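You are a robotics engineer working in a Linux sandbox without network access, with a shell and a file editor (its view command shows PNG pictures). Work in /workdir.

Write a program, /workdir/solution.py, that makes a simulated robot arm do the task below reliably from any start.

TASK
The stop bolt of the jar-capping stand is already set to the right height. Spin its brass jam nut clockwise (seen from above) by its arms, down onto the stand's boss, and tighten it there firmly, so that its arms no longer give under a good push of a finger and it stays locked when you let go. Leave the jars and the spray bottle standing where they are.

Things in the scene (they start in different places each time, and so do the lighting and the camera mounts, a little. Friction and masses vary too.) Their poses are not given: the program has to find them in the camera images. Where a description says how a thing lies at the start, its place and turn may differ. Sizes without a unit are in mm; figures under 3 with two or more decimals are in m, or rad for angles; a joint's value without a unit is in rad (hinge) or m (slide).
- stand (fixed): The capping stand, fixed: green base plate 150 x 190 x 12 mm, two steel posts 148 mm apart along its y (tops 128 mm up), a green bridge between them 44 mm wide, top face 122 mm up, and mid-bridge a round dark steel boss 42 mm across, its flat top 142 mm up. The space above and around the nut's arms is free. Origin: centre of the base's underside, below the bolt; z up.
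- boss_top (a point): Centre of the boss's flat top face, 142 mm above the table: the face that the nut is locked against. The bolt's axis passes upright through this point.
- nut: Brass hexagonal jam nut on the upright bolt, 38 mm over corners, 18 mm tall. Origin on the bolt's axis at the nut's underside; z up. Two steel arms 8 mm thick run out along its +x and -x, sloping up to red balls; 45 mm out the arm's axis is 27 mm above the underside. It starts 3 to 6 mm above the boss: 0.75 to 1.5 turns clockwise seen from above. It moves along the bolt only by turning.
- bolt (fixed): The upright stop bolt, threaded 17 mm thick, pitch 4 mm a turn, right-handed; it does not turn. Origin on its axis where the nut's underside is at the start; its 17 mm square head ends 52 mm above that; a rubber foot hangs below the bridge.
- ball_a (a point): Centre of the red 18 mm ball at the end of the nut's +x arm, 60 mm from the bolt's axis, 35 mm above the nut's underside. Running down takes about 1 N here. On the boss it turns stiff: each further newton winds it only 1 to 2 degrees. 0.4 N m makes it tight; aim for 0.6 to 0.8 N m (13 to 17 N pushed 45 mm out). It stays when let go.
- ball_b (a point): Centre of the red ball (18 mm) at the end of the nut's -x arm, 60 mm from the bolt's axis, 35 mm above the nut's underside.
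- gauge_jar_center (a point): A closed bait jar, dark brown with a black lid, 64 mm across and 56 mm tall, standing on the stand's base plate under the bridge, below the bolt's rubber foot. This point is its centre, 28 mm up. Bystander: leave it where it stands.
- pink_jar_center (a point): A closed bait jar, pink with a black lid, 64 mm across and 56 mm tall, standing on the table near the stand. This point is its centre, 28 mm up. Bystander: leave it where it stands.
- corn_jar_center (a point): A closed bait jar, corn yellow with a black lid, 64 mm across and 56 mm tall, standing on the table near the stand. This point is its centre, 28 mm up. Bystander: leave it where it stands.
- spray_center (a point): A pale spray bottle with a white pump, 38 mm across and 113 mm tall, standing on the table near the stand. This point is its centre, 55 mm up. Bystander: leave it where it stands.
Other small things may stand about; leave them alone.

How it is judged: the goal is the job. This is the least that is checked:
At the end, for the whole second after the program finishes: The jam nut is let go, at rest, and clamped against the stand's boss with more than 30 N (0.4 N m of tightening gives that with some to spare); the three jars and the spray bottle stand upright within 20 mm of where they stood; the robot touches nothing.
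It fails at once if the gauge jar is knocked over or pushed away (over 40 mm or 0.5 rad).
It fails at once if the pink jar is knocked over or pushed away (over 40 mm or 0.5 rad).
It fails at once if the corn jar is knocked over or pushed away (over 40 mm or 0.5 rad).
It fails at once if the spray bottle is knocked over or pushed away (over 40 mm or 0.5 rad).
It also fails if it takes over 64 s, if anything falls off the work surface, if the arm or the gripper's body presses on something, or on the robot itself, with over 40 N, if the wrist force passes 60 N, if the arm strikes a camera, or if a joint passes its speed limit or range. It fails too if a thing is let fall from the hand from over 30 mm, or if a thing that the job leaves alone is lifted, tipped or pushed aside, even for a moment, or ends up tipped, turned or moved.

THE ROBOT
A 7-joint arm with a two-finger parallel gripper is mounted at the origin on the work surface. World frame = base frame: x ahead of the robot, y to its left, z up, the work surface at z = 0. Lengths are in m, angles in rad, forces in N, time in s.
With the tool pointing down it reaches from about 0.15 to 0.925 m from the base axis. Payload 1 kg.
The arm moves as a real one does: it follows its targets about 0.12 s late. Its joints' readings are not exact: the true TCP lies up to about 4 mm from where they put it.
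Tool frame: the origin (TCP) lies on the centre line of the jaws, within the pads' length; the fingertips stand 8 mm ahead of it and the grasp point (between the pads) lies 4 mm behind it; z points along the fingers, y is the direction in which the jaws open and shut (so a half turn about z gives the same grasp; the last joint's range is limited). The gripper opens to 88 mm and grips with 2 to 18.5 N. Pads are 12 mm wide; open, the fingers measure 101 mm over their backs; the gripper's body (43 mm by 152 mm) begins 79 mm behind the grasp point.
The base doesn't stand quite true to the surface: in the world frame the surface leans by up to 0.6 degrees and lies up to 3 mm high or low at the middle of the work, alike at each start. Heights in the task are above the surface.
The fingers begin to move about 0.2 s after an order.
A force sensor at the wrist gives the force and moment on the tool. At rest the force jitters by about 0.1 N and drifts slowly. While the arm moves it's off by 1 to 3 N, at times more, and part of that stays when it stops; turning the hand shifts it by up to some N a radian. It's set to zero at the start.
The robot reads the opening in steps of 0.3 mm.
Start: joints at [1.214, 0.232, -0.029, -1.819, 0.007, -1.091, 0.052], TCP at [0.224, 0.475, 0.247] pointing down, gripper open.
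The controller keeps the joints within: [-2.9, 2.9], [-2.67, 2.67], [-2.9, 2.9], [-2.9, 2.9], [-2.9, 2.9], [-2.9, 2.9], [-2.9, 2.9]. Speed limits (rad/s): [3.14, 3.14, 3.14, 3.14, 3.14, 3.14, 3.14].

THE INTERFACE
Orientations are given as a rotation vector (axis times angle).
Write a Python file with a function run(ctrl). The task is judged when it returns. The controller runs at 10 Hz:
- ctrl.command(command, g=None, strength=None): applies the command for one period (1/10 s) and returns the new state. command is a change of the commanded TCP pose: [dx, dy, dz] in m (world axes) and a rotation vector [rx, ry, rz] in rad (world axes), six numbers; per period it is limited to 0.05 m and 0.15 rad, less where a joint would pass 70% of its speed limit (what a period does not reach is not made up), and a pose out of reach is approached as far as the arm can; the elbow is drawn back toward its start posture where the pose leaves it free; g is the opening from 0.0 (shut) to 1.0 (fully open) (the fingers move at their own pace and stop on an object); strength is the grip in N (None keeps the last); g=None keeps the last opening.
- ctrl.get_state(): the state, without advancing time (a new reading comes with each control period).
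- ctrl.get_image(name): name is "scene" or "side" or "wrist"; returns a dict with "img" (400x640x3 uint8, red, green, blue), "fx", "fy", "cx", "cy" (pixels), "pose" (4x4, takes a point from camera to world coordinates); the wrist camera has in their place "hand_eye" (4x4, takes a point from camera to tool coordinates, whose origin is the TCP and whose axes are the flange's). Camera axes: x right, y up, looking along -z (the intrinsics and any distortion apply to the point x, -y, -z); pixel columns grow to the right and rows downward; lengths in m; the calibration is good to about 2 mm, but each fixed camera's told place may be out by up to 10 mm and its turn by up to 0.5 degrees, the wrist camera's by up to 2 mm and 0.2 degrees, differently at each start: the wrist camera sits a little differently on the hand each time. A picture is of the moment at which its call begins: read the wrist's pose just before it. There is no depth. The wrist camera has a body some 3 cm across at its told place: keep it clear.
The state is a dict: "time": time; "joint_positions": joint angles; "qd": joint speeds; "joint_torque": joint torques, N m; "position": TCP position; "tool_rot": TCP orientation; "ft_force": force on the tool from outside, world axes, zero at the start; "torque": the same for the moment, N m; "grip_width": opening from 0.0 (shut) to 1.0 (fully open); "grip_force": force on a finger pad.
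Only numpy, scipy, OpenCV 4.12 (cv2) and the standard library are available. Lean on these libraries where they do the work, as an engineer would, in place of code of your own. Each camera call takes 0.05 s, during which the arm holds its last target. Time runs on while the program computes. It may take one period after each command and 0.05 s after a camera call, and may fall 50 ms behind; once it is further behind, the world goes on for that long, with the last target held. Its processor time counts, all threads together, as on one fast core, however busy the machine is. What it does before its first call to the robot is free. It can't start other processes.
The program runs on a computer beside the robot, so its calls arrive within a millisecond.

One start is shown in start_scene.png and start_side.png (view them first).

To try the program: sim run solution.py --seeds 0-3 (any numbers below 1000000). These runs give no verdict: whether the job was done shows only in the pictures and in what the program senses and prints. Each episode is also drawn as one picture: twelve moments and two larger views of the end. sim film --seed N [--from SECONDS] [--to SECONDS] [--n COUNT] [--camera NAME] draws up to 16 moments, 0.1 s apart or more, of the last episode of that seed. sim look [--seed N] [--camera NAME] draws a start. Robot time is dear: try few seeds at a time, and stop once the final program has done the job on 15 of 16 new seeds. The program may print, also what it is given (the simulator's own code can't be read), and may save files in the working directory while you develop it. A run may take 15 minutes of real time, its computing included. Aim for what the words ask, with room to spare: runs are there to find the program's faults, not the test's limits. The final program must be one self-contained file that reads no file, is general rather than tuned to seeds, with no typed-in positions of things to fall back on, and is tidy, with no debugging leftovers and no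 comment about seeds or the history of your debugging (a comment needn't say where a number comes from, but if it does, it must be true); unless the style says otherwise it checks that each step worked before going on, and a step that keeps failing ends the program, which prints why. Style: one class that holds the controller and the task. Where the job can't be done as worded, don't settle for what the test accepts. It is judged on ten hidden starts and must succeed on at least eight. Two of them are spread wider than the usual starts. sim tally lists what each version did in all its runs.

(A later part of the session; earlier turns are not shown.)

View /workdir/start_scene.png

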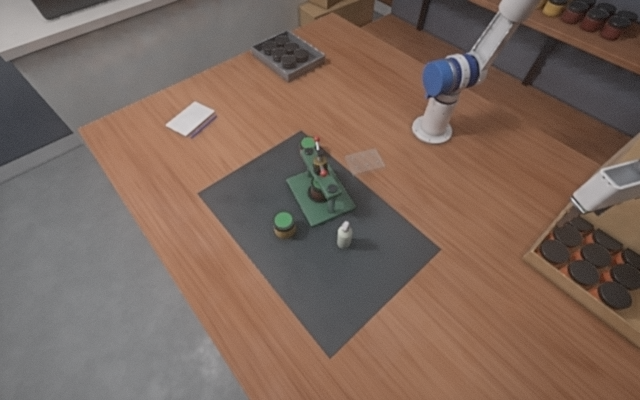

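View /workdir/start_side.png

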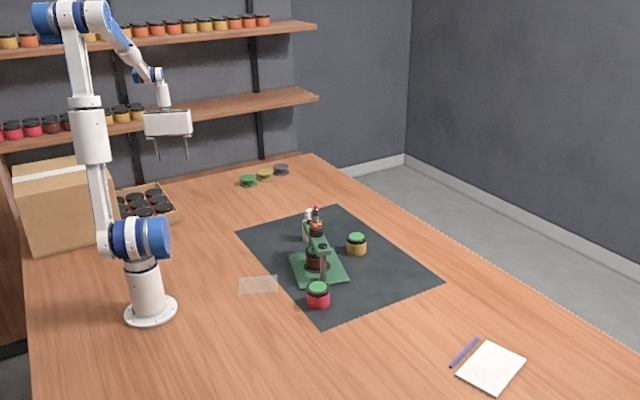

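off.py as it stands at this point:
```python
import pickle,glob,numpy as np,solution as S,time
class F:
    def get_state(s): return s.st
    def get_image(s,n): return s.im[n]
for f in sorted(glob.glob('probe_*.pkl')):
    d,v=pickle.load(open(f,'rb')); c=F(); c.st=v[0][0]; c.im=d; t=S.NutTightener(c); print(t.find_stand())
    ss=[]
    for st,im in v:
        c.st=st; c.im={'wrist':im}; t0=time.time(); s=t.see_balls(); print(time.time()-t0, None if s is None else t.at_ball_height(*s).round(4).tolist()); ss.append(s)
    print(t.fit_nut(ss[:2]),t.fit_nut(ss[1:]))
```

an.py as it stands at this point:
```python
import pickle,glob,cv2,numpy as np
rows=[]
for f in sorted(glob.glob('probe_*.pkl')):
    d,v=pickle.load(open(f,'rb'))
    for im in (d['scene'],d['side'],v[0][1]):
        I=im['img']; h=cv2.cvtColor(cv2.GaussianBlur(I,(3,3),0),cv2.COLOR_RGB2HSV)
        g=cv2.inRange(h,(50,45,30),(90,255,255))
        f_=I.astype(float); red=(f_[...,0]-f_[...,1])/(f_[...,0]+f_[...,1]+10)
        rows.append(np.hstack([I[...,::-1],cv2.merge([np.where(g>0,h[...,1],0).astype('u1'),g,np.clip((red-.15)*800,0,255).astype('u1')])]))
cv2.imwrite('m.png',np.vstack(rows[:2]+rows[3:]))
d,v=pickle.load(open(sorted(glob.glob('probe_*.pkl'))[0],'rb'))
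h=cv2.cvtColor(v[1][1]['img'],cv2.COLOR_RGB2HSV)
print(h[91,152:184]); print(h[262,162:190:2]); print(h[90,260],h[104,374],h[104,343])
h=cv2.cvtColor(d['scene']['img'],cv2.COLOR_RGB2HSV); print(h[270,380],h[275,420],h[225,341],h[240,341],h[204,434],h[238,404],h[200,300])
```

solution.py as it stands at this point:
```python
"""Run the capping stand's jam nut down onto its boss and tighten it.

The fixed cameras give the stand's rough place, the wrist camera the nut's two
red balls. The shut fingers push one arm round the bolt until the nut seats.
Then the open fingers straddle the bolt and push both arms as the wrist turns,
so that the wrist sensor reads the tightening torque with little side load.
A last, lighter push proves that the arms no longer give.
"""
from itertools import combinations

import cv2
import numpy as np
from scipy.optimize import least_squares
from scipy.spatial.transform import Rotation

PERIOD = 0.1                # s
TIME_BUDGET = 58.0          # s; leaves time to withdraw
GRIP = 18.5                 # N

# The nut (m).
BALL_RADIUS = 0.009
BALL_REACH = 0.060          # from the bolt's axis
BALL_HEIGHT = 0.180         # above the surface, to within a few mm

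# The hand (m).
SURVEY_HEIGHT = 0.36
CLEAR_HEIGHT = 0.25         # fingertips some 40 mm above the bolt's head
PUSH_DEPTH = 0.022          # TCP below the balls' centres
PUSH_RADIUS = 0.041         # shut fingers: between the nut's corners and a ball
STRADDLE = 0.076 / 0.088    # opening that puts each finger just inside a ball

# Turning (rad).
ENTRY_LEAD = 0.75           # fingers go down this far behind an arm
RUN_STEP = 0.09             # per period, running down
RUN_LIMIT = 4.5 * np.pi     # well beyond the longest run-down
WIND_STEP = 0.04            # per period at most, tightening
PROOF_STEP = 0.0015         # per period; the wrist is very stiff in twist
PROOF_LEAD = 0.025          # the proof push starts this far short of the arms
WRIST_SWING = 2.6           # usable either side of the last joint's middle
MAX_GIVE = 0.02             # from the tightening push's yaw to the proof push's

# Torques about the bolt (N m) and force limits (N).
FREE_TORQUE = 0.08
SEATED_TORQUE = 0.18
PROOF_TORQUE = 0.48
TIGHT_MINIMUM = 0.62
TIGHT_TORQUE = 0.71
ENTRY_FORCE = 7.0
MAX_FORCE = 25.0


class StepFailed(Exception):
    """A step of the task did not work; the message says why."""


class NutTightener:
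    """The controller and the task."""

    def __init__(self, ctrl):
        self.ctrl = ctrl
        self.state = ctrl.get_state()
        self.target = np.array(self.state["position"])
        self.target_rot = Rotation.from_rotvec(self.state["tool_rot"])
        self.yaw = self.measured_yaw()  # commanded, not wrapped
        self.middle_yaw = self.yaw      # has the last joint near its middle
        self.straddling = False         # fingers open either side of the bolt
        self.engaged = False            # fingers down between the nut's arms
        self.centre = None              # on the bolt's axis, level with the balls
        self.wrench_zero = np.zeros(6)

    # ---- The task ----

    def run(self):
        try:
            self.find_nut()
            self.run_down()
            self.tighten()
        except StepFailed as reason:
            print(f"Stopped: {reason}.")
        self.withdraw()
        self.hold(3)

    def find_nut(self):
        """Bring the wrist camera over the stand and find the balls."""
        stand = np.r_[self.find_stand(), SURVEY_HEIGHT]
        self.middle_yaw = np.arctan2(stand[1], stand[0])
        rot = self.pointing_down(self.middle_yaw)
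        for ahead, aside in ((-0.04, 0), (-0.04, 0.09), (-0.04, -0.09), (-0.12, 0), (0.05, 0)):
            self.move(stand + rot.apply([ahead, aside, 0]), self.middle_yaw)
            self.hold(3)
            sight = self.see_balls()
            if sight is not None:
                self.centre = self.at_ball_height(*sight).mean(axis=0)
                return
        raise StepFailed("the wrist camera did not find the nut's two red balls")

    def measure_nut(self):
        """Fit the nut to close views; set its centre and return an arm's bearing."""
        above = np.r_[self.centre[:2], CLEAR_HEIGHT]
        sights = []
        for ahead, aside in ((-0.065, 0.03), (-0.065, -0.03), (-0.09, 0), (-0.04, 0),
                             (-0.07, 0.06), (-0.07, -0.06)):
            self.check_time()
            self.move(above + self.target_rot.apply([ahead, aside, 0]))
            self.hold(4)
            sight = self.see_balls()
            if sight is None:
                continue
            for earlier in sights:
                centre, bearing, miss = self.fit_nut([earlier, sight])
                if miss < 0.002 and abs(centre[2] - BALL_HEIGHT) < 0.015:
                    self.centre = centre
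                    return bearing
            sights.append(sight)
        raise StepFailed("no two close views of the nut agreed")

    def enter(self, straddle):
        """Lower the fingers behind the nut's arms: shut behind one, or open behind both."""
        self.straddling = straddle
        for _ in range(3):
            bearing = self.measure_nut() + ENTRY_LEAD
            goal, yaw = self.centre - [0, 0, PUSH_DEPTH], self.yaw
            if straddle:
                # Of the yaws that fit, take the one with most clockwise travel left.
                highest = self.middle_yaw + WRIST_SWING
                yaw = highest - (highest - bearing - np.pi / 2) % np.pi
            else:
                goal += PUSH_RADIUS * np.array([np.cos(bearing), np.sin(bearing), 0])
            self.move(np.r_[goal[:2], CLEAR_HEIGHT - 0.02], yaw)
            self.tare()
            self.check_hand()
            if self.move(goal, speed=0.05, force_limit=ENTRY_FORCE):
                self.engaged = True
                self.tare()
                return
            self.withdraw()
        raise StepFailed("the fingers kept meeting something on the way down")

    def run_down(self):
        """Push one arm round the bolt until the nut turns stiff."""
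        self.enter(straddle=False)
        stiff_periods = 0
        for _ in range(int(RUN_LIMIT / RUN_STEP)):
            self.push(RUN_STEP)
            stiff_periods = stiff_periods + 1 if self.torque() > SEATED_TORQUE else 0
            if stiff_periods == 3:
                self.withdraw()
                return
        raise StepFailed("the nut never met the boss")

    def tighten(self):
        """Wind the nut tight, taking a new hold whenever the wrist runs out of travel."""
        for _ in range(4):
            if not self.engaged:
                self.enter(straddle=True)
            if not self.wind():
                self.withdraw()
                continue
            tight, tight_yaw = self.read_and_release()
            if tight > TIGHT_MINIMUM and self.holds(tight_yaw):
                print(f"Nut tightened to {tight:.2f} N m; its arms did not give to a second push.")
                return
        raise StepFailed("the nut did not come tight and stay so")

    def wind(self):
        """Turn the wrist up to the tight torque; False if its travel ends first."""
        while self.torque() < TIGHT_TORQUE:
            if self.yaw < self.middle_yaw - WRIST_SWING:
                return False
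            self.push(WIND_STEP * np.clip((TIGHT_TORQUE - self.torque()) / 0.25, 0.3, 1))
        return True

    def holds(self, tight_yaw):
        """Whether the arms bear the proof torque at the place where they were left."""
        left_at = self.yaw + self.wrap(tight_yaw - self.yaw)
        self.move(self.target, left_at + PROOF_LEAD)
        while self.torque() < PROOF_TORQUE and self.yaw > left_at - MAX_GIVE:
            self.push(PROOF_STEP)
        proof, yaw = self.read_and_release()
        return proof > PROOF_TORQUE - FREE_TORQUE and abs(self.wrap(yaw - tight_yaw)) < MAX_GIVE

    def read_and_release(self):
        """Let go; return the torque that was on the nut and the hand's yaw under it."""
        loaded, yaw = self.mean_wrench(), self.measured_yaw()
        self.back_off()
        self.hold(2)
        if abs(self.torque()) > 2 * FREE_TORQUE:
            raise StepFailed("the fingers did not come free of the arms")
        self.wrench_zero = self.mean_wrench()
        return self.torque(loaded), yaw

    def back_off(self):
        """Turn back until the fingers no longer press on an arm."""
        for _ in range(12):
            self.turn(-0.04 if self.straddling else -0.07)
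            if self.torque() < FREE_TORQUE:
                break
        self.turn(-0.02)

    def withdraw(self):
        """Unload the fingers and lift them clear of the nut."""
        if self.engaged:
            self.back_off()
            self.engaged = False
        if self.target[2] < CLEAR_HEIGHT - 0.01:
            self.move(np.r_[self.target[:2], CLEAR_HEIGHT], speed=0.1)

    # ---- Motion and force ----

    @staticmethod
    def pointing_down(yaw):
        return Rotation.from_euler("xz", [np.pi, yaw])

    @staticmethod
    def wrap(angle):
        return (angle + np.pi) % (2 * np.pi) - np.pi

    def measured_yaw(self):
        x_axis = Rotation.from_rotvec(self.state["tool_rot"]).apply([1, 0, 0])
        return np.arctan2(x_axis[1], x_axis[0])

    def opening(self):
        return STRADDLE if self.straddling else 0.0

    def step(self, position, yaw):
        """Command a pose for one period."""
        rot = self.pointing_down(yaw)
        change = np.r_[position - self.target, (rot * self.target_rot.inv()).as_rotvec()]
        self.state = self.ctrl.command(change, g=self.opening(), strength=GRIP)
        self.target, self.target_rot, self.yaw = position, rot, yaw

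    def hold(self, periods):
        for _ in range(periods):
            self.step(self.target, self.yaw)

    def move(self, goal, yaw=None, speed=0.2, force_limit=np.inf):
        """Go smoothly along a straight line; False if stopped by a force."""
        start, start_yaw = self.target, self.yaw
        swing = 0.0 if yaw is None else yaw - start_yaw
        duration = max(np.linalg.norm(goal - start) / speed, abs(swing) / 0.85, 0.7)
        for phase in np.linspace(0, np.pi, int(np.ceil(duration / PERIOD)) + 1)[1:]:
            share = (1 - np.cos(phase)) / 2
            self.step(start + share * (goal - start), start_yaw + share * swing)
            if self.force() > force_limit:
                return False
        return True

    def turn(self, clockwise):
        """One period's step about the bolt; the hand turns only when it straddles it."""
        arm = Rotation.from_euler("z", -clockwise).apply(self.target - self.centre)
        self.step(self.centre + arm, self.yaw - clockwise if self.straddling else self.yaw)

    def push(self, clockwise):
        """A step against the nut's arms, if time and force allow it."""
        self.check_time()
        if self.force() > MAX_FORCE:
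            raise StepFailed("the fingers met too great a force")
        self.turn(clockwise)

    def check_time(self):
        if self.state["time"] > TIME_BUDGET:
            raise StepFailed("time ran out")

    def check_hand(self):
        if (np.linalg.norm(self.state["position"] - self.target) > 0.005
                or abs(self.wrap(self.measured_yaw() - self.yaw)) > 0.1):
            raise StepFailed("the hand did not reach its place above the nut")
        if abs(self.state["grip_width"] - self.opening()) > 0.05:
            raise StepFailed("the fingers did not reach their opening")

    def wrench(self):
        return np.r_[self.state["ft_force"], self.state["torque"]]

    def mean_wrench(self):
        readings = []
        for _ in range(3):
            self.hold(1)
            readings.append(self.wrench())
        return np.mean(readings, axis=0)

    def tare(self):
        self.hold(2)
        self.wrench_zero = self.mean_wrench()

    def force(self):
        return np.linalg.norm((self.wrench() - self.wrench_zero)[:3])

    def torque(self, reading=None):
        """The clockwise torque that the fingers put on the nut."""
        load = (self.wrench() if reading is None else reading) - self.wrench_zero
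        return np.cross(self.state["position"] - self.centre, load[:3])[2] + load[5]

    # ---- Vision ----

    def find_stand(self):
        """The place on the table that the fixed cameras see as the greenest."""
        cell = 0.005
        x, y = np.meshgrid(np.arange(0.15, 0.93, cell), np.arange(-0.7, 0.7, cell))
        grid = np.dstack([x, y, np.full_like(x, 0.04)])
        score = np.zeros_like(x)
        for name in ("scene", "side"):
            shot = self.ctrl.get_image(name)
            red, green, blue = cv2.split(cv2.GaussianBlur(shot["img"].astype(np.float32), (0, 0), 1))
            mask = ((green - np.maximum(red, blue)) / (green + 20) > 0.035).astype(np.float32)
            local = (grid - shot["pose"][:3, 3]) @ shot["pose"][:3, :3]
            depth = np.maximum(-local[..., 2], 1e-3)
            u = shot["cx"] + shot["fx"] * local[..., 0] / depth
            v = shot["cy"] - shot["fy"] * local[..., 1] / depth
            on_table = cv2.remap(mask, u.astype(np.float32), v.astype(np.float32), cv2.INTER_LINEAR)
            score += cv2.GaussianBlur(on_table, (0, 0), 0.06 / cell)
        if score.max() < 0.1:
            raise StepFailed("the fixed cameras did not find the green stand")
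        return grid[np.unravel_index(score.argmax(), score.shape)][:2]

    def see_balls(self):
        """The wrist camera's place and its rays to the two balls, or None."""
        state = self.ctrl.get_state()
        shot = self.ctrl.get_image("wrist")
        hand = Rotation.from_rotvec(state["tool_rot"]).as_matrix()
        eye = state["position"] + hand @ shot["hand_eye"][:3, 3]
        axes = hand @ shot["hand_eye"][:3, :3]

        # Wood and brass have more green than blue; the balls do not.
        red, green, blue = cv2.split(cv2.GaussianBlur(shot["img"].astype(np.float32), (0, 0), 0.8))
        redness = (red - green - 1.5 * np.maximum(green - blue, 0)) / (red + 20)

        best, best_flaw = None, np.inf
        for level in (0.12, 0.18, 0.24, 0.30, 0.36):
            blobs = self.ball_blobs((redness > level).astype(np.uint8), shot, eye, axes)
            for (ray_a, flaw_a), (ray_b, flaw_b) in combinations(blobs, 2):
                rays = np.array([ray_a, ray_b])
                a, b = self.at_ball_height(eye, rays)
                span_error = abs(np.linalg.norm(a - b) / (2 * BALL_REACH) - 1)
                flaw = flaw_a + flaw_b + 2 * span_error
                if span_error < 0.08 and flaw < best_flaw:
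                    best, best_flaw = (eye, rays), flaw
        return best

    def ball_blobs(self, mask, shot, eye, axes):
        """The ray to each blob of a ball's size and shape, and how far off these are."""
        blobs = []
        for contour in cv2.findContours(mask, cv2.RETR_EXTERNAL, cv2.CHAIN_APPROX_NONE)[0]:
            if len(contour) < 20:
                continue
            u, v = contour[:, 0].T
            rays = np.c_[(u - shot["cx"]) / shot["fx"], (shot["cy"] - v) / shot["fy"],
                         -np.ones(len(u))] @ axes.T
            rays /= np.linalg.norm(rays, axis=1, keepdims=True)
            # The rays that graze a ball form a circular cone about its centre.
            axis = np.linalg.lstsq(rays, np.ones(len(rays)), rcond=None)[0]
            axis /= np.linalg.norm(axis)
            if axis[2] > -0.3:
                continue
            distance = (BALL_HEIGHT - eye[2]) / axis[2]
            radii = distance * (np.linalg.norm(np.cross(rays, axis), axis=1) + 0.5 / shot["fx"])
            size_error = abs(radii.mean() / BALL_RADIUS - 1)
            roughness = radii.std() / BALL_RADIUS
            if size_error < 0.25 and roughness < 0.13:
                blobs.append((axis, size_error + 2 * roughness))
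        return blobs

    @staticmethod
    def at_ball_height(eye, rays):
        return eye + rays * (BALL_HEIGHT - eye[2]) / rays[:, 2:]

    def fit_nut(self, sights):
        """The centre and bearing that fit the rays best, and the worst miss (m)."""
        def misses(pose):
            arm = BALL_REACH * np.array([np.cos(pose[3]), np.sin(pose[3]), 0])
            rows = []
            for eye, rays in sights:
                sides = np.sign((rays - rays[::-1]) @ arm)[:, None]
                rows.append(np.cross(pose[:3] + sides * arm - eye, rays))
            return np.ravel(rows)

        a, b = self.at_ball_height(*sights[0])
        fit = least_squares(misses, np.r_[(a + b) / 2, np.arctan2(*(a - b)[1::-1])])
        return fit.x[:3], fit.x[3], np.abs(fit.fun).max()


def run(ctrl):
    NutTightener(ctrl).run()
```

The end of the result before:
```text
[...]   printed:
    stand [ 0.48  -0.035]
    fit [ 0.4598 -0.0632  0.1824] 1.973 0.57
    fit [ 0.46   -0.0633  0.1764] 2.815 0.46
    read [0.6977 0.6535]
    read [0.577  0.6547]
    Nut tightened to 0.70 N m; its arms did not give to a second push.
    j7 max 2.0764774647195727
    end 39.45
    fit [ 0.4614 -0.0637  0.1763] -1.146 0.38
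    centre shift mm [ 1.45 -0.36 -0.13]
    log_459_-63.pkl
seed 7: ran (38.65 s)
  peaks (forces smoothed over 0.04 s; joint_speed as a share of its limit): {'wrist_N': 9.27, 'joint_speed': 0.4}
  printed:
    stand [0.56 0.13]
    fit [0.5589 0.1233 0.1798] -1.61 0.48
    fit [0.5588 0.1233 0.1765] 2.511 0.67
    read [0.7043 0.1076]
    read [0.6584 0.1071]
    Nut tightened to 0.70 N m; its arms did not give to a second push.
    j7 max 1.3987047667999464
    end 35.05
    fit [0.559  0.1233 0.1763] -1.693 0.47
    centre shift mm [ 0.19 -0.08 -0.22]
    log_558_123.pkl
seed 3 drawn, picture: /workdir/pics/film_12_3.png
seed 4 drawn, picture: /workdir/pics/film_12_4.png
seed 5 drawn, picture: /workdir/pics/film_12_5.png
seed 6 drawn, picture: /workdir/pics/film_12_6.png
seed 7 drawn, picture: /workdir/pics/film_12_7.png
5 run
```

```bash
cd /workdir; cat > off.py <<'E'
import pickle,glob,numpy as np,solution as S,collections
rng=np.random.default_rng(0)
class F:
    def get_state(s): return s.st
    def get_image(s,n): return s.im[n]
def pert(im,g,wb,sat):
    I=im['img'].astype(float); m=I.mean(2,keepdims=True); I=(m+(I-m)*sat)*g*np.array(wb)+rng.normal(0,2,I.shape)
    return {**im,'img':I.clip(0,255).astype('u1')}
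P={'none':(1,(1,1,1),1),'dark':(.5,(1,1,1),1),'bright':(1.45,(1,1,1),1),'warm':(1,(1.08,1,.88),1),'cool':(1,(.92,1,1.1),1),'pale':(1,(1,1,1),.65),'vivid':(1,(1,1,1),1.4),'green':(1,(.96,1.02,.96),1),'magenta':(1,(1.03,.97,1.03),1)}
for name,p in P.items():
    se=[];miss=0;n=0;be=[]
    for f in sorted(glob.glob('log_*.pkl')):
        log,ims=pickle.load(open(f,'rb')); c=F(); c.st=ims[0][1]; t=S.NutTightener(c); C=log[-60][2]
        c.im={n_:pert(im,*p) for n_,_,im in ims[:2]}
        try: se.append(np.linalg.norm(t.find_stand()-C[:2]))
        except S.StepFailed: se.append(9)
        for _,st,im in ims[2:]:
            c.st=st; c.im={'wrist':pert(im,*p)}; s=t.see_balls(); n+=1
            if s is None: miss+=1
            else: be.append(np.linalg.norm(t.at_ball_height(*s).mean(0)[:2]-C[:2]))
    print(name,'stand',np.round(se,2),'miss',miss,n,'ball max',round(max(be),4))
E
python3 off.py
```

```text
none stand [0.04 0.03 0.03 0.02 0.01 0.04 0.03] miss 1 50 ball max 0.004
dark stand [0.03 0.03 0.04 0.02 0.01 0.03 0.03] miss 0 50 ball max 0.004
bright stand [0.04 0.03 0.05 0.02 0.01 0.05 0.04] miss 2 50 ball max 0.004
warm stand [0.07 0.03 0.05 0.02 0.02 0.05 0.04] miss 1 50 ball max 0.004
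cool stand [0.04 0.01 0.04 0.09 0.57 0.73 0.1 ] miss 0 50 ball max 0.004
pale stand [0.04 0.03 0.05 0.01 0.01 0.03 0.03] miss 1 50 ball max 0.0041
vivid stand [0.05 0.03 0.03 0.02 0.01 0.04 0.03] miss 2 50 ball max 0.004
green stand [0.05 0.05 0.04 0.05 0.02 0.06 0.03] miss 1 50 ball max 0.004
magenta stand [0.06 0.03 0.05 0.01 0.03 0.05 0.05] miss 2 50 ball max 0.004
```

```bash
cd /workdir; cat > an.py <<'E'
exec(open('off.py').read().split('for name,p in')[0])
import cv2
out=[]
for f in sorted(glob.glob('log_*.pkl'))[4:6]:
    log,ims=pickle.load(open(f,'rb'))
    for _,_,im in ims[:2]:
        I=pert(im,*P['cool'])['img']; r,g,b=cv2.split(cv2.GaussianBlur(I.astype('f4'),(0,0),1)); q=(g-np.maximum(r,b))/(g+20)
        J=I[...,::-1].copy(); J[q>.035]=(255,0,255); J[q>.07]=(0,255,255); out.append(J)
for f in sorted(glob.glob('log_*.pkl')):
    log,ims=pickle.load(open(f,'rb')); c=F(); c.st=ims[0][1]; t=S.NutTightener(c)
    for _,st,im in ims[2:]:
        c.st=st; c.im={'wrist':im}
        if t.see_balls() is None: out.append(im['img'][...,::-1]); print(f,st['time'])
while len(out)%2: out.append(out[-1]*0)
cv2.imwrite('m.png',np.vstack([np.hstack(out[i:i+2]) for i in range(0,len(out),2)]))
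E
python3 an.py
```

View /workdir/m.png

```text
log_457_239.pkl 40.6
```

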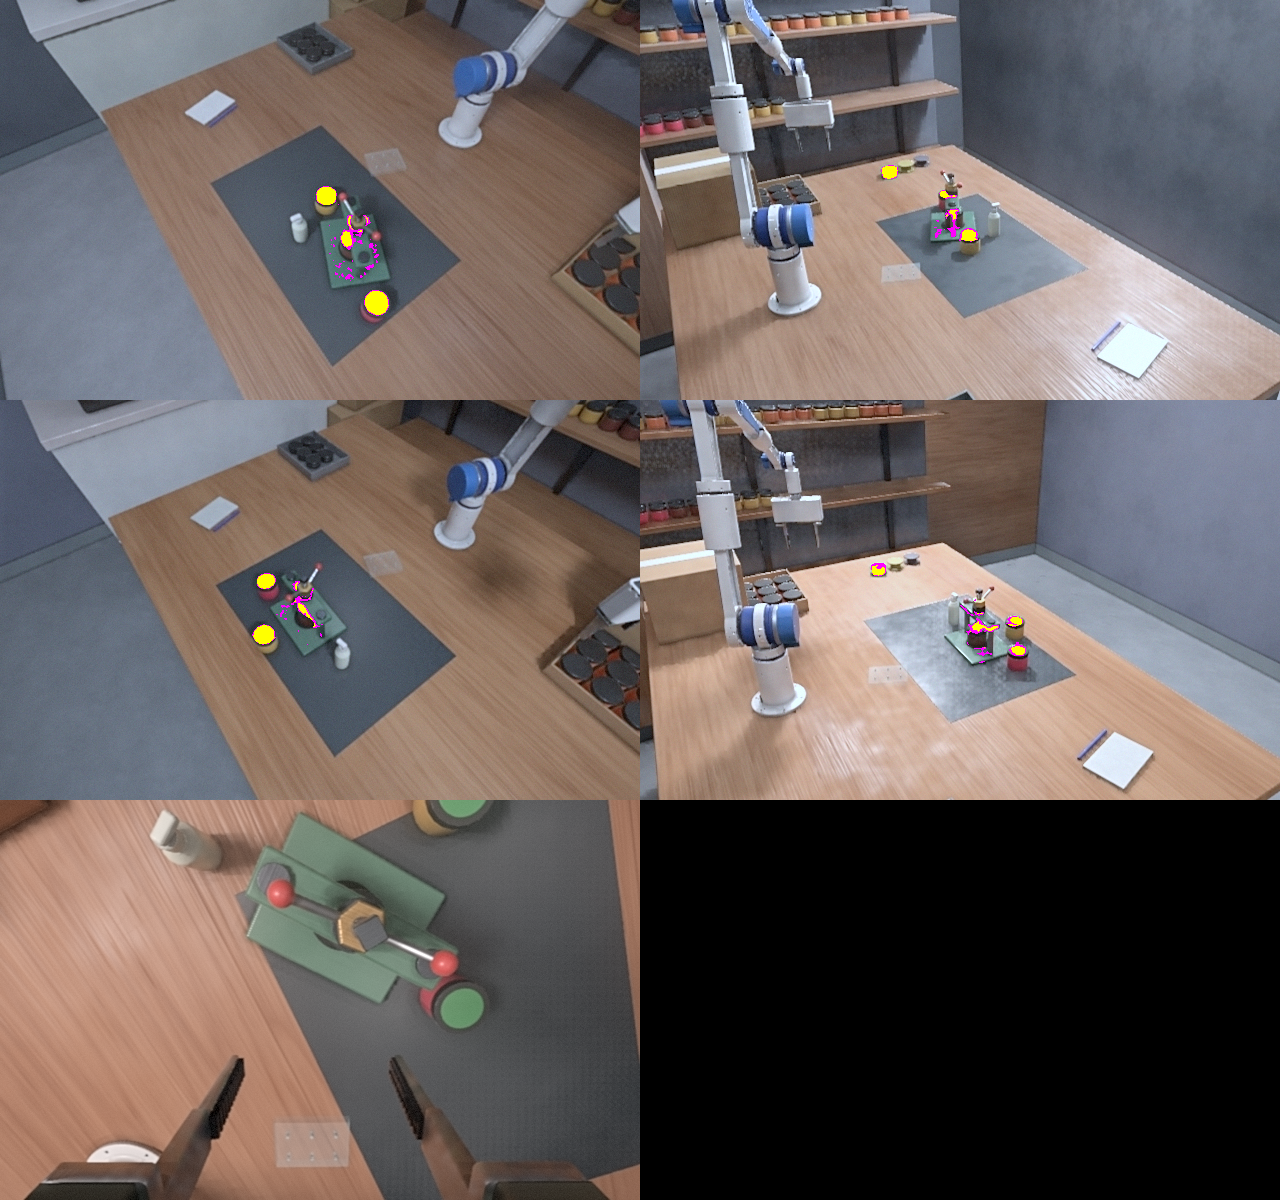

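```bash
cd /workdir; python3 - <<'E'
s=open('solution.py').read()
def rep(a,b):
    global s
    assert s.count(a)==1,a
    s=s.replace(a,b)
rep('''            mask = ((green - np.maximum(red, blue)) / (green + 20) > 0.035).astype(np.float32)
''','''            greenness = (green - (red + blue) / 2) / (green + 20)
            mask = ((greenness > 0.06) & (green > red)).astype(np.float32)
''')
rep('''                             (-0.07, 0.06), (-0.07, -0.06)):''','''                             (-0.07, 0.06), (-0.11, 0.02), (-0.07, -0.06), (-0.04, -0.04)):''')
open('solution.py','w').write(s)
E
python3 off.py; sim run solution.py --seeds 100-107
```

```text
none stand [0.03 0.03 0.05 0.01 0.01 0.04 0.04] miss 1 50 ball max 0.004
dark stand [0.02 0.03 0.05 0.02 0.01 0.04 0.04] miss 0 50 ball max 0.004
bright stand [0.03 0.03 0.05 0.02 0.   0.05 0.04] miss 2 50 ball max 0.004
warm stand [0.06 0.03 0.05 0.02 0.01 0.04 0.03] miss 1 50 ball max 0.004
cool stand [0.03 0.03 0.05 0.01 0.01 0.04 0.04] miss 0 50 ball max 0.004
pale stand [0.03 0.03 0.05 0.01 0.02 0.05 0.05] miss 1 50 ball max 0.0041
vivid stand [0.04 0.03 0.04 0.01 0.01 0.03 0.03] miss 2 50 ball max 0.004
green stand [0.05 0.03 0.03 0.02 0.02 0.05 0.03] miss 1 50 ball max 0.004
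magenta stand [0.04 0.03 0.05 0.01 0.02 0.05 0.05] miss 2 50 ball max 0.004
seed 100: ran (41.85 s)
  peaks (forces smoothed over 0.04 s; joint_speed as a share of its limit): {'wrist_N': 9.22, 'joint_speed': 0.41}
  printed:
    Nut tightened to 0.72 N m; its arms did not give to a second push.
seed 101: ran (42.25 s)
  peaks (forces smoothed over 0.04 s; joint_speed as a share of its limit): {'wrist_N': 8.12, 'joint_speed': 0.4}
  printed:
    Nut tightened to 0.75 N m; its arms did not give to a second push.
seed 102: ran (43.15 s)
  peaks (forces smoothed over 0.04 s; joint_speed as a share of its limit): {'wrist_N': 7.48, 'joint_speed': 0.43}
  printed:
    Nut tightened to 0.70 N m; its arms did not give to a second push.
seed 103: ran (38.75 s)
  peaks (forces smoothed over 0.04 s; joint_speed as a share of its limit): {'wrist_N': 10.8, 'joint_speed': 0.38}
  printed:
    Nut tightened to 0.71 N m; its arms did not give to a second push.
seed 104: ran (41.65 s)
  peaks (forces smoothed over 0.04 s; joint_speed as a share of its limit): {'wrist_N': 13.12, 'joint_speed': 0.41}
  printed:
    Nut tightened to 0.72 N m; its arms did not give to a second push.
seed 105: ran (41.95 s)
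  peaks (forces smoothed over 0.04 s; joint_speed as a share of its limit): {'wrist_N': 12.54, 'joint_speed': 0.44}
  printed:
    Nut tightened to 0.75 N m; its arms did not give to a second push.
seed 106: ran (38.35 s)
  peaks (forces smoothed over 0.04 s; joint_speed as a share of its limit): {'wrist_N': 16.79, 'joint_speed': 0.35}
  printed:
    Nut tightened to 0.73 N m; its arms did not give to a second push.
seed 107: ran (39.25 s)
  peaks (forces smoothed over 0.04 s; joint_speed as a share of its limit): {'wrist_N': 9.79, 'joint_speed': 0.43}
  printed:
    Nut tightened to 0.74 N m; its arms did not give to a second push.
seed 100 drawn, picture: /workdir/pics/film_20_100.png
seed 101 drawn, picture: /workdir/pics/film_20_101.png
seed 102 drawn, picture: /workdir/pics/film_20_102.png
seed 103 drawn, picture: /workdir/pics/film_20_103.png
seed 104 drawn, picture: /workdir/pics/film_20_104.png
seed 105 drawn, picture: /workdir/pics/film_20_105.png
seed 106 drawn, picture: /workdir/pics/film_20_106.png
seed 107 drawn, picture: /workdir/pics/film_20_107.png
8 run
```

```bash
cd /workdir; sim run solution.py --seeds 108-115 | grep -v drawn; sim tally; python3 -c "
import cv2,numpy as np,glob
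I=[cv2.imread(glob.glob(f'pics/film_*_{s}.png')[0]) for s in range(100,116)]
T=[cv2.resize(np.hstack([i[:225,:300],i[450:675,900:],cv2.resize(i[675:,600:],(300,225))]),None,fx=1,fy=1) for i in I]
cv2.imwrite('m.png',np.vstack([np.hstack(T[k:k+2]) for k in range(0,16,2)]))"; sed -n 1,215p solution.py
```

View /workdir/m.png

```text
seed 108: ran (39.2 s)
  peaks (forces smoothed over 0.04 s; joint_speed as a share of its limit): {'wrist_N': 11.43, 'joint_speed': 0.19}
  printed:
    Nut tightened to 0.70 N m; its arms did not give to a second push.
seed 109: ran (38.35 s)
  peaks (forces smoothed over 0.04 s; joint_speed as a share of its limit): {'wrist_N': 7.65, 'joint_speed': 0.41}
  printed:
    Nut tightened to 0.71 N m; its arms did not give to a second push.
seed 110: ran (36.75 s)
  peaks (forces smoothed over 0.04 s; joint_speed as a share of its limit): {'wrist_N': 7.6, 'joint_speed': 0.39}
  printed:
    Nut tightened to 0.76 N m; its arms did not give to a second push.
seed 111: ran (41.35 s)
  peaks (forces smoothed over 0.04 s; joint_speed as a share of its limit): {'wrist_N': 7.82, 'joint_speed': 0.21}
  printed:
    Nut tightened to 0.71 N m; its arms did not give to a second push.
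seed 112: ran (39.75 s)
  peaks (forces smoothed over 0.04 s; joint_speed as a share of its limit): {'wrist_N': 10.78, 'joint_speed': 0.44}
  printed:
    Nut tightened to 0.70 N m; its arms did not give to a second push.
seed 113: ran (40.55 s)
  peaks (forces smoothed over 0.04 s; joint_speed as a share of its limit): {'wrist_N': 7.54, 'joint_speed': 0.4}
  printed:
    Nut tightened to 0.74 N m; its arms did not give to a second push.
seed 114: ran (39.55 s)
  peaks (forces smoothed over 0.04 s; joint_speed as a share of its limit): {'wrist_N': 7.35, 'joint_speed': 0.4}
  printed:
    Nut tightened to 0.69 N m; its arms did not give to a second push.
seed 115: ran (39.05 s)
  peaks (forces smoothed over 0.04 s; joint_speed as a share of its limit): {'wrist_N': 9.57, 'joint_speed': 0.22}
  printed:
    Nut tightened to 0.71 N m; its arms did not give to a second push.
8 run
version 1, probe.py: 1 runs, on seeds 0; peak wrist force 0 N, highest fall 0 mm, largest shift of a thing to be left alone 0 mm
version 2, probe.py: 2 runs, on seeds 1-2; peak wrist force 0 N, highest fall 0 mm, largest shift of a thing to be left alone 0 mm
version 3, dev.py: 2 runs, on seeds 1-2; peak wrist force 47 N, highest fall 0 mm, largest shift of a thing to be left alone 0 mm
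version 4, dev.py: 2 runs, on seeds 1-2; peak wrist force 13 N, highest fall 0 mm, largest shift of a thing to be left alone 0 mm
version 5, dev.py: 5 runs, on seeds 3-7; peak wrist force 12 N, highest fall 0 mm, largest shift of a thing to be left alone 0 mm
version 6, solution.py as it stands: 16 runs, on seeds 100-115; peak wrist force 17 N, highest fall 0 mm, largest shift of a thing to be left alone 0 mm
"""Run the capping stand's jam nut down onto its boss and tighten it.

The fixed cameras give the stand's rough place, the wrist camera the nut's two
red balls. The shut fingers push one arm round the bolt until the nut seats.
Then the open fingers straddle the bolt and push both arms as the wrist turns,
so that the wrist sensor reads the tightening torque with little side load.
A last, lighter push proves that the arms no longer give.
"""
from itertools import combinations

import cv2
import numpy as np
from scipy.optimize import least_squares
from scipy.spatial.transform import Rotation

PERIOD = 0.1                # s
TIME_BUDGET = 58.0          # s; leaves time to withdraw
GRIP = 18.5                 # N

# The nut (m).
BALL_RADIUS = 0.009
BALL_REACH = 0.060          # from the bolt's axis
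BALL_HEIGHT = 0.180         # above the surface, to within a few mm

# The hand (m).
SURVEY_HEIGHT = 0.36
CLEAR_HEIGHT = 0.25         # fingertips some 40 mm above the bolt's head
PUSH_DEPTH = 0.022          # TCP below the balls' centres
PUSH_RADIUS = 0.041         # shut fingers: between the nut's corners and a ball
STRADDLE = 0.076 / 0.088    # opening that puts each finger just inside a ball

# Turning (rad).
ENTRY_LEAD = 0.75           # fingers go down this far behind an arm
RUN_STEP = 0.09             # per period, running down
RUN_LIMIT = 4.5 * np.pi     # well beyond the longest run-down
WIND_STEP = 0.04            # per period at most, tightening
PROOF_STEP = 0.0015         # per period; the wrist is very stiff in twist
PROOF_LEAD = 0.025          # the proof push starts this far short of the arms
WRIST_SWING = 2.6           # usable either side of the last joint's middle
MAX_GIVE = 0.02             # from the tightening push's yaw to the proof push's

# Torques about the bolt (N m) and force limits (N).
FREE_TORQUE = 0.08
SEATED_TORQUE = 0.18
PROOF_TORQUE = 0.48
TIGHT_MINIMUM = 0.62
TIGHT_TORQUE = 0.71
ENTRY_FORCE = 7.0
MAX_FORCE = 25.0


class StepFailed(Exception):
    """A step of the task did not work; the message says why."""


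class NutTightener:
    """The controller and the task."""

    def __init__(self, ctrl):
        self.ctrl = ctrl
        self.state = ctrl.get_state()
        self.target = np.array(self.state["position"])
        self.target_rot = Rotation.from_rotvec(self.state["tool_rot"])
        self.yaw = self.measured_yaw()  # commanded, not wrapped
        self.middle_yaw = self.yaw      # has the last joint near its middle
        self.straddling = False         # fingers open either side of the bolt
        self.engaged = False            # fingers down between the nut's arms
        self.centre = None              # on the bolt's axis, level with the balls
        self.wrench_zero = np.zeros(6)

    # ---- The task ----

    def run(self):
        try:
            self.find_nut()
            self.run_down()
            self.tighten()
        except StepFailed as reason:
            print(f"Stopped: {reason}.")
        self.withdraw()
        self.hold(3)

    def find_nut(self):
        """Bring the wrist camera over the stand and find the balls."""
        stand = np.r_[self.find_stand(), SURVEY_HEIGHT]
        self.middle_yaw = np.arctan2(stand[1], stand[0])
        rot = self.pointing_down(self.middle_yaw)
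        for ahead, aside in ((-0.04, 0), (-0.04, 0.09), (-0.04, -0.09), (-0.12, 0), (0.05, 0)):
            self.move(stand + rot.apply([ahead, aside, 0]), self.middle_yaw)
            self.hold(3)
            sight = self.see_balls()
            if sight is not None:
                self.centre = self.at_ball_height(*sight).mean(axis=0)
                return
        raise StepFailed("the wrist camera did not find the nut's two red balls")

    def measure_nut(self):
        """Fit the nut to close views; set its centre and return an arm's bearing."""
        above = np.r_[self.centre[:2], CLEAR_HEIGHT]
        sights = []
        for ahead, aside in ((-0.065, 0.03), (-0.065, -0.03), (-0.09, 0), (-0.04, 0),
                             (-0.07, 0.06), (-0.11, 0.02), (-0.07, -0.06), (-0.04, -0.04)):
            self.check_time()
            self.move(above + self.target_rot.apply([ahead, aside, 0]))
            self.hold(4)
            sight = self.see_balls()
            if sight is None:
                continue
            for earlier in sights:
                centre, bearing, miss = self.fit_nut([earlier, sight])
                if miss < 0.002 and abs(centre[2] - BALL_HEIGHT) < 0.015:
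                    self.centre = centre
                    return bearing
            sights.append(sight)
        raise StepFailed("no two close views of the nut agreed")

    def enter(self, straddle):
        """Lower the fingers behind the nut's arms: shut behind one, or open behind both."""
        self.straddling = straddle
        for _ in range(3):
            bearing = self.measure_nut() + ENTRY_LEAD
            goal, yaw = self.centre - [0, 0, PUSH_DEPTH], self.yaw
            if straddle:
                # Of the yaws that fit, take the one with most clockwise travel left.
                highest = self.middle_yaw + WRIST_SWING
                yaw = highest - (highest - bearing - np.pi / 2) % np.pi
            else:
                goal += PUSH_RADIUS * np.array([np.cos(bearing), np.sin(bearing), 0])
            self.move(np.r_[goal[:2], CLEAR_HEIGHT - 0.02], yaw)
            self.tare()
            self.check_hand()
            if self.move(goal, speed=0.05, force_limit=ENTRY_FORCE):
                self.engaged = True
                self.tare()
                return
            self.withdraw()
        raise StepFailed("the fingers kept meeting something on the way down")

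    def run_down(self):
        """Push one arm round the bolt until the nut turns stiff."""
        self.enter(straddle=False)
        stiff_periods = 0
        for _ in range(int(RUN_LIMIT / RUN_STEP)):
            self.push(RUN_STEP)
            stiff_periods = stiff_periods + 1 if self.torque() > SEATED_TORQUE else 0
            if stiff_periods == 3:
                self.withdraw()
                return
        raise StepFailed("the nut never met the boss")

    def tighten(self):
        """Wind the nut tight, taking a new hold whenever the wrist runs out of travel."""
        for _ in range(4):
            if not self.engaged:
                self.enter(straddle=True)
            if not self.wind():
                self.withdraw()
                continue
            tight, tight_yaw = self.read_and_release()
            if tight > TIGHT_MINIMUM and self.holds(tight_yaw):
                print(f"Nut tightened to {tight:.2f} N m; its arms did not give to a second push.")
                return
        raise StepFailed("the nut did not come tight and stay so")

    def wind(self):
        """Turn the wrist up to the tight torque; False if its travel ends first."""
        while self.torque() < TIGHT_TORQUE:
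            if self.yaw < self.middle_yaw - WRIST_SWING:
                return False
            self.push(WIND_STEP * np.clip((TIGHT_TORQUE - self.torque()) / 0.25, 0.3, 1))
        return True

    def holds(self, tight_yaw):
        """Whether the arms bear the proof torque at the place where they were left."""
        left_at = self.yaw + self.wrap(tight_yaw - self.yaw)
        self.move(self.target, left_at + PROOF_LEAD)
        while self.torque() < PROOF_TORQUE and self.yaw > left_at - MAX_GIVE:
            self.push(PROOF_STEP)
        proof, yaw = self.read_and_release()
        return proof > PROOF_TORQUE - FREE_TORQUE and abs(self.wrap(yaw - tight_yaw)) < MAX_GIVE

    def read_and_release(self):
        """Let go; return the torque that was on the nut and the hand's yaw under it."""
        loaded, yaw = self.mean_wrench(), self.measured_yaw()
        self.back_off()
        self.hold(2)
        if abs(self.torque()) > 2 * FREE_TORQUE:
            raise StepFailed("the fingers did not come free of the arms")
        self.wrench_zero = self.mean_wrench()
        return self.torque(loaded), yaw

    def back_off(self):
        """Turn back until the fingers no longer press on an arm."""
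        for _ in range(12):
            self.turn(-0.04 if self.straddling else -0.07)
            if self.torque() < FREE_TORQUE:
                break
        self.turn(-0.02)

    def withdraw(self):
        """Unload the fingers and lift them clear of the nut."""
        if self.engaged:
            self.back_off()
            self.engaged = False
        if self.target[2] < CLEAR_HEIGHT - 0.01:
            self.move(np.r_[self.target[:2], CLEAR_HEIGHT], speed=0.1)

    # ---- Motion and force ----

    @staticmethod
    def pointing_down(yaw):
        return Rotation.from_euler("xz", [np.pi, yaw])

    @staticmethod
    def wrap(angle):
```

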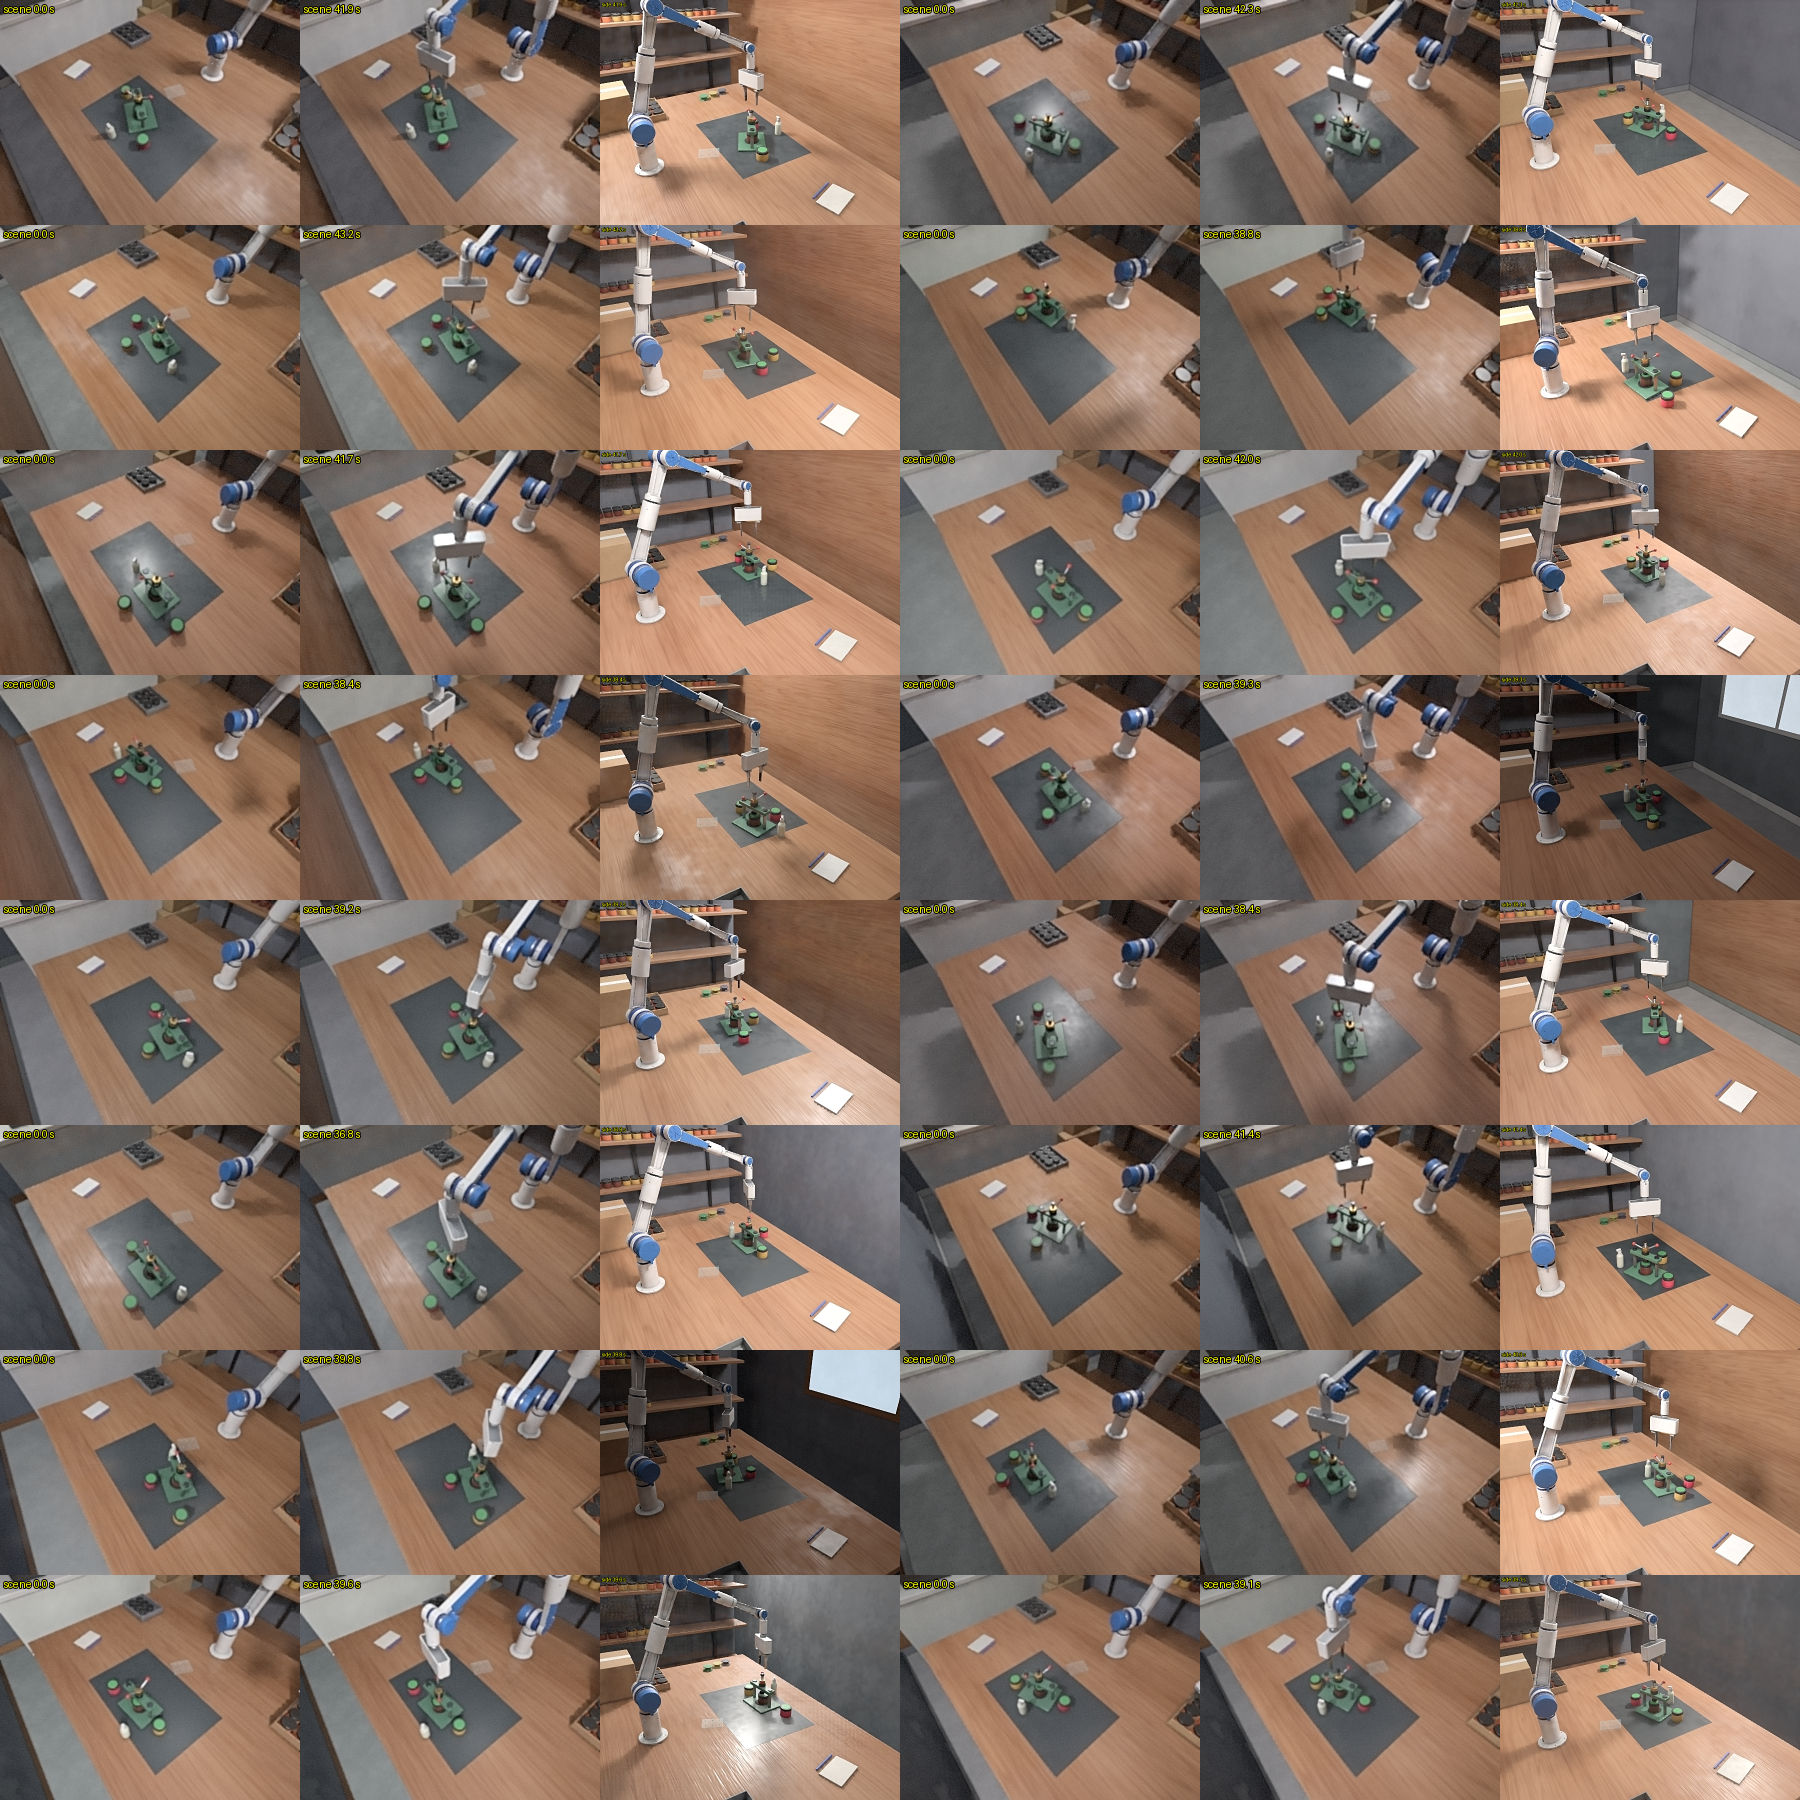

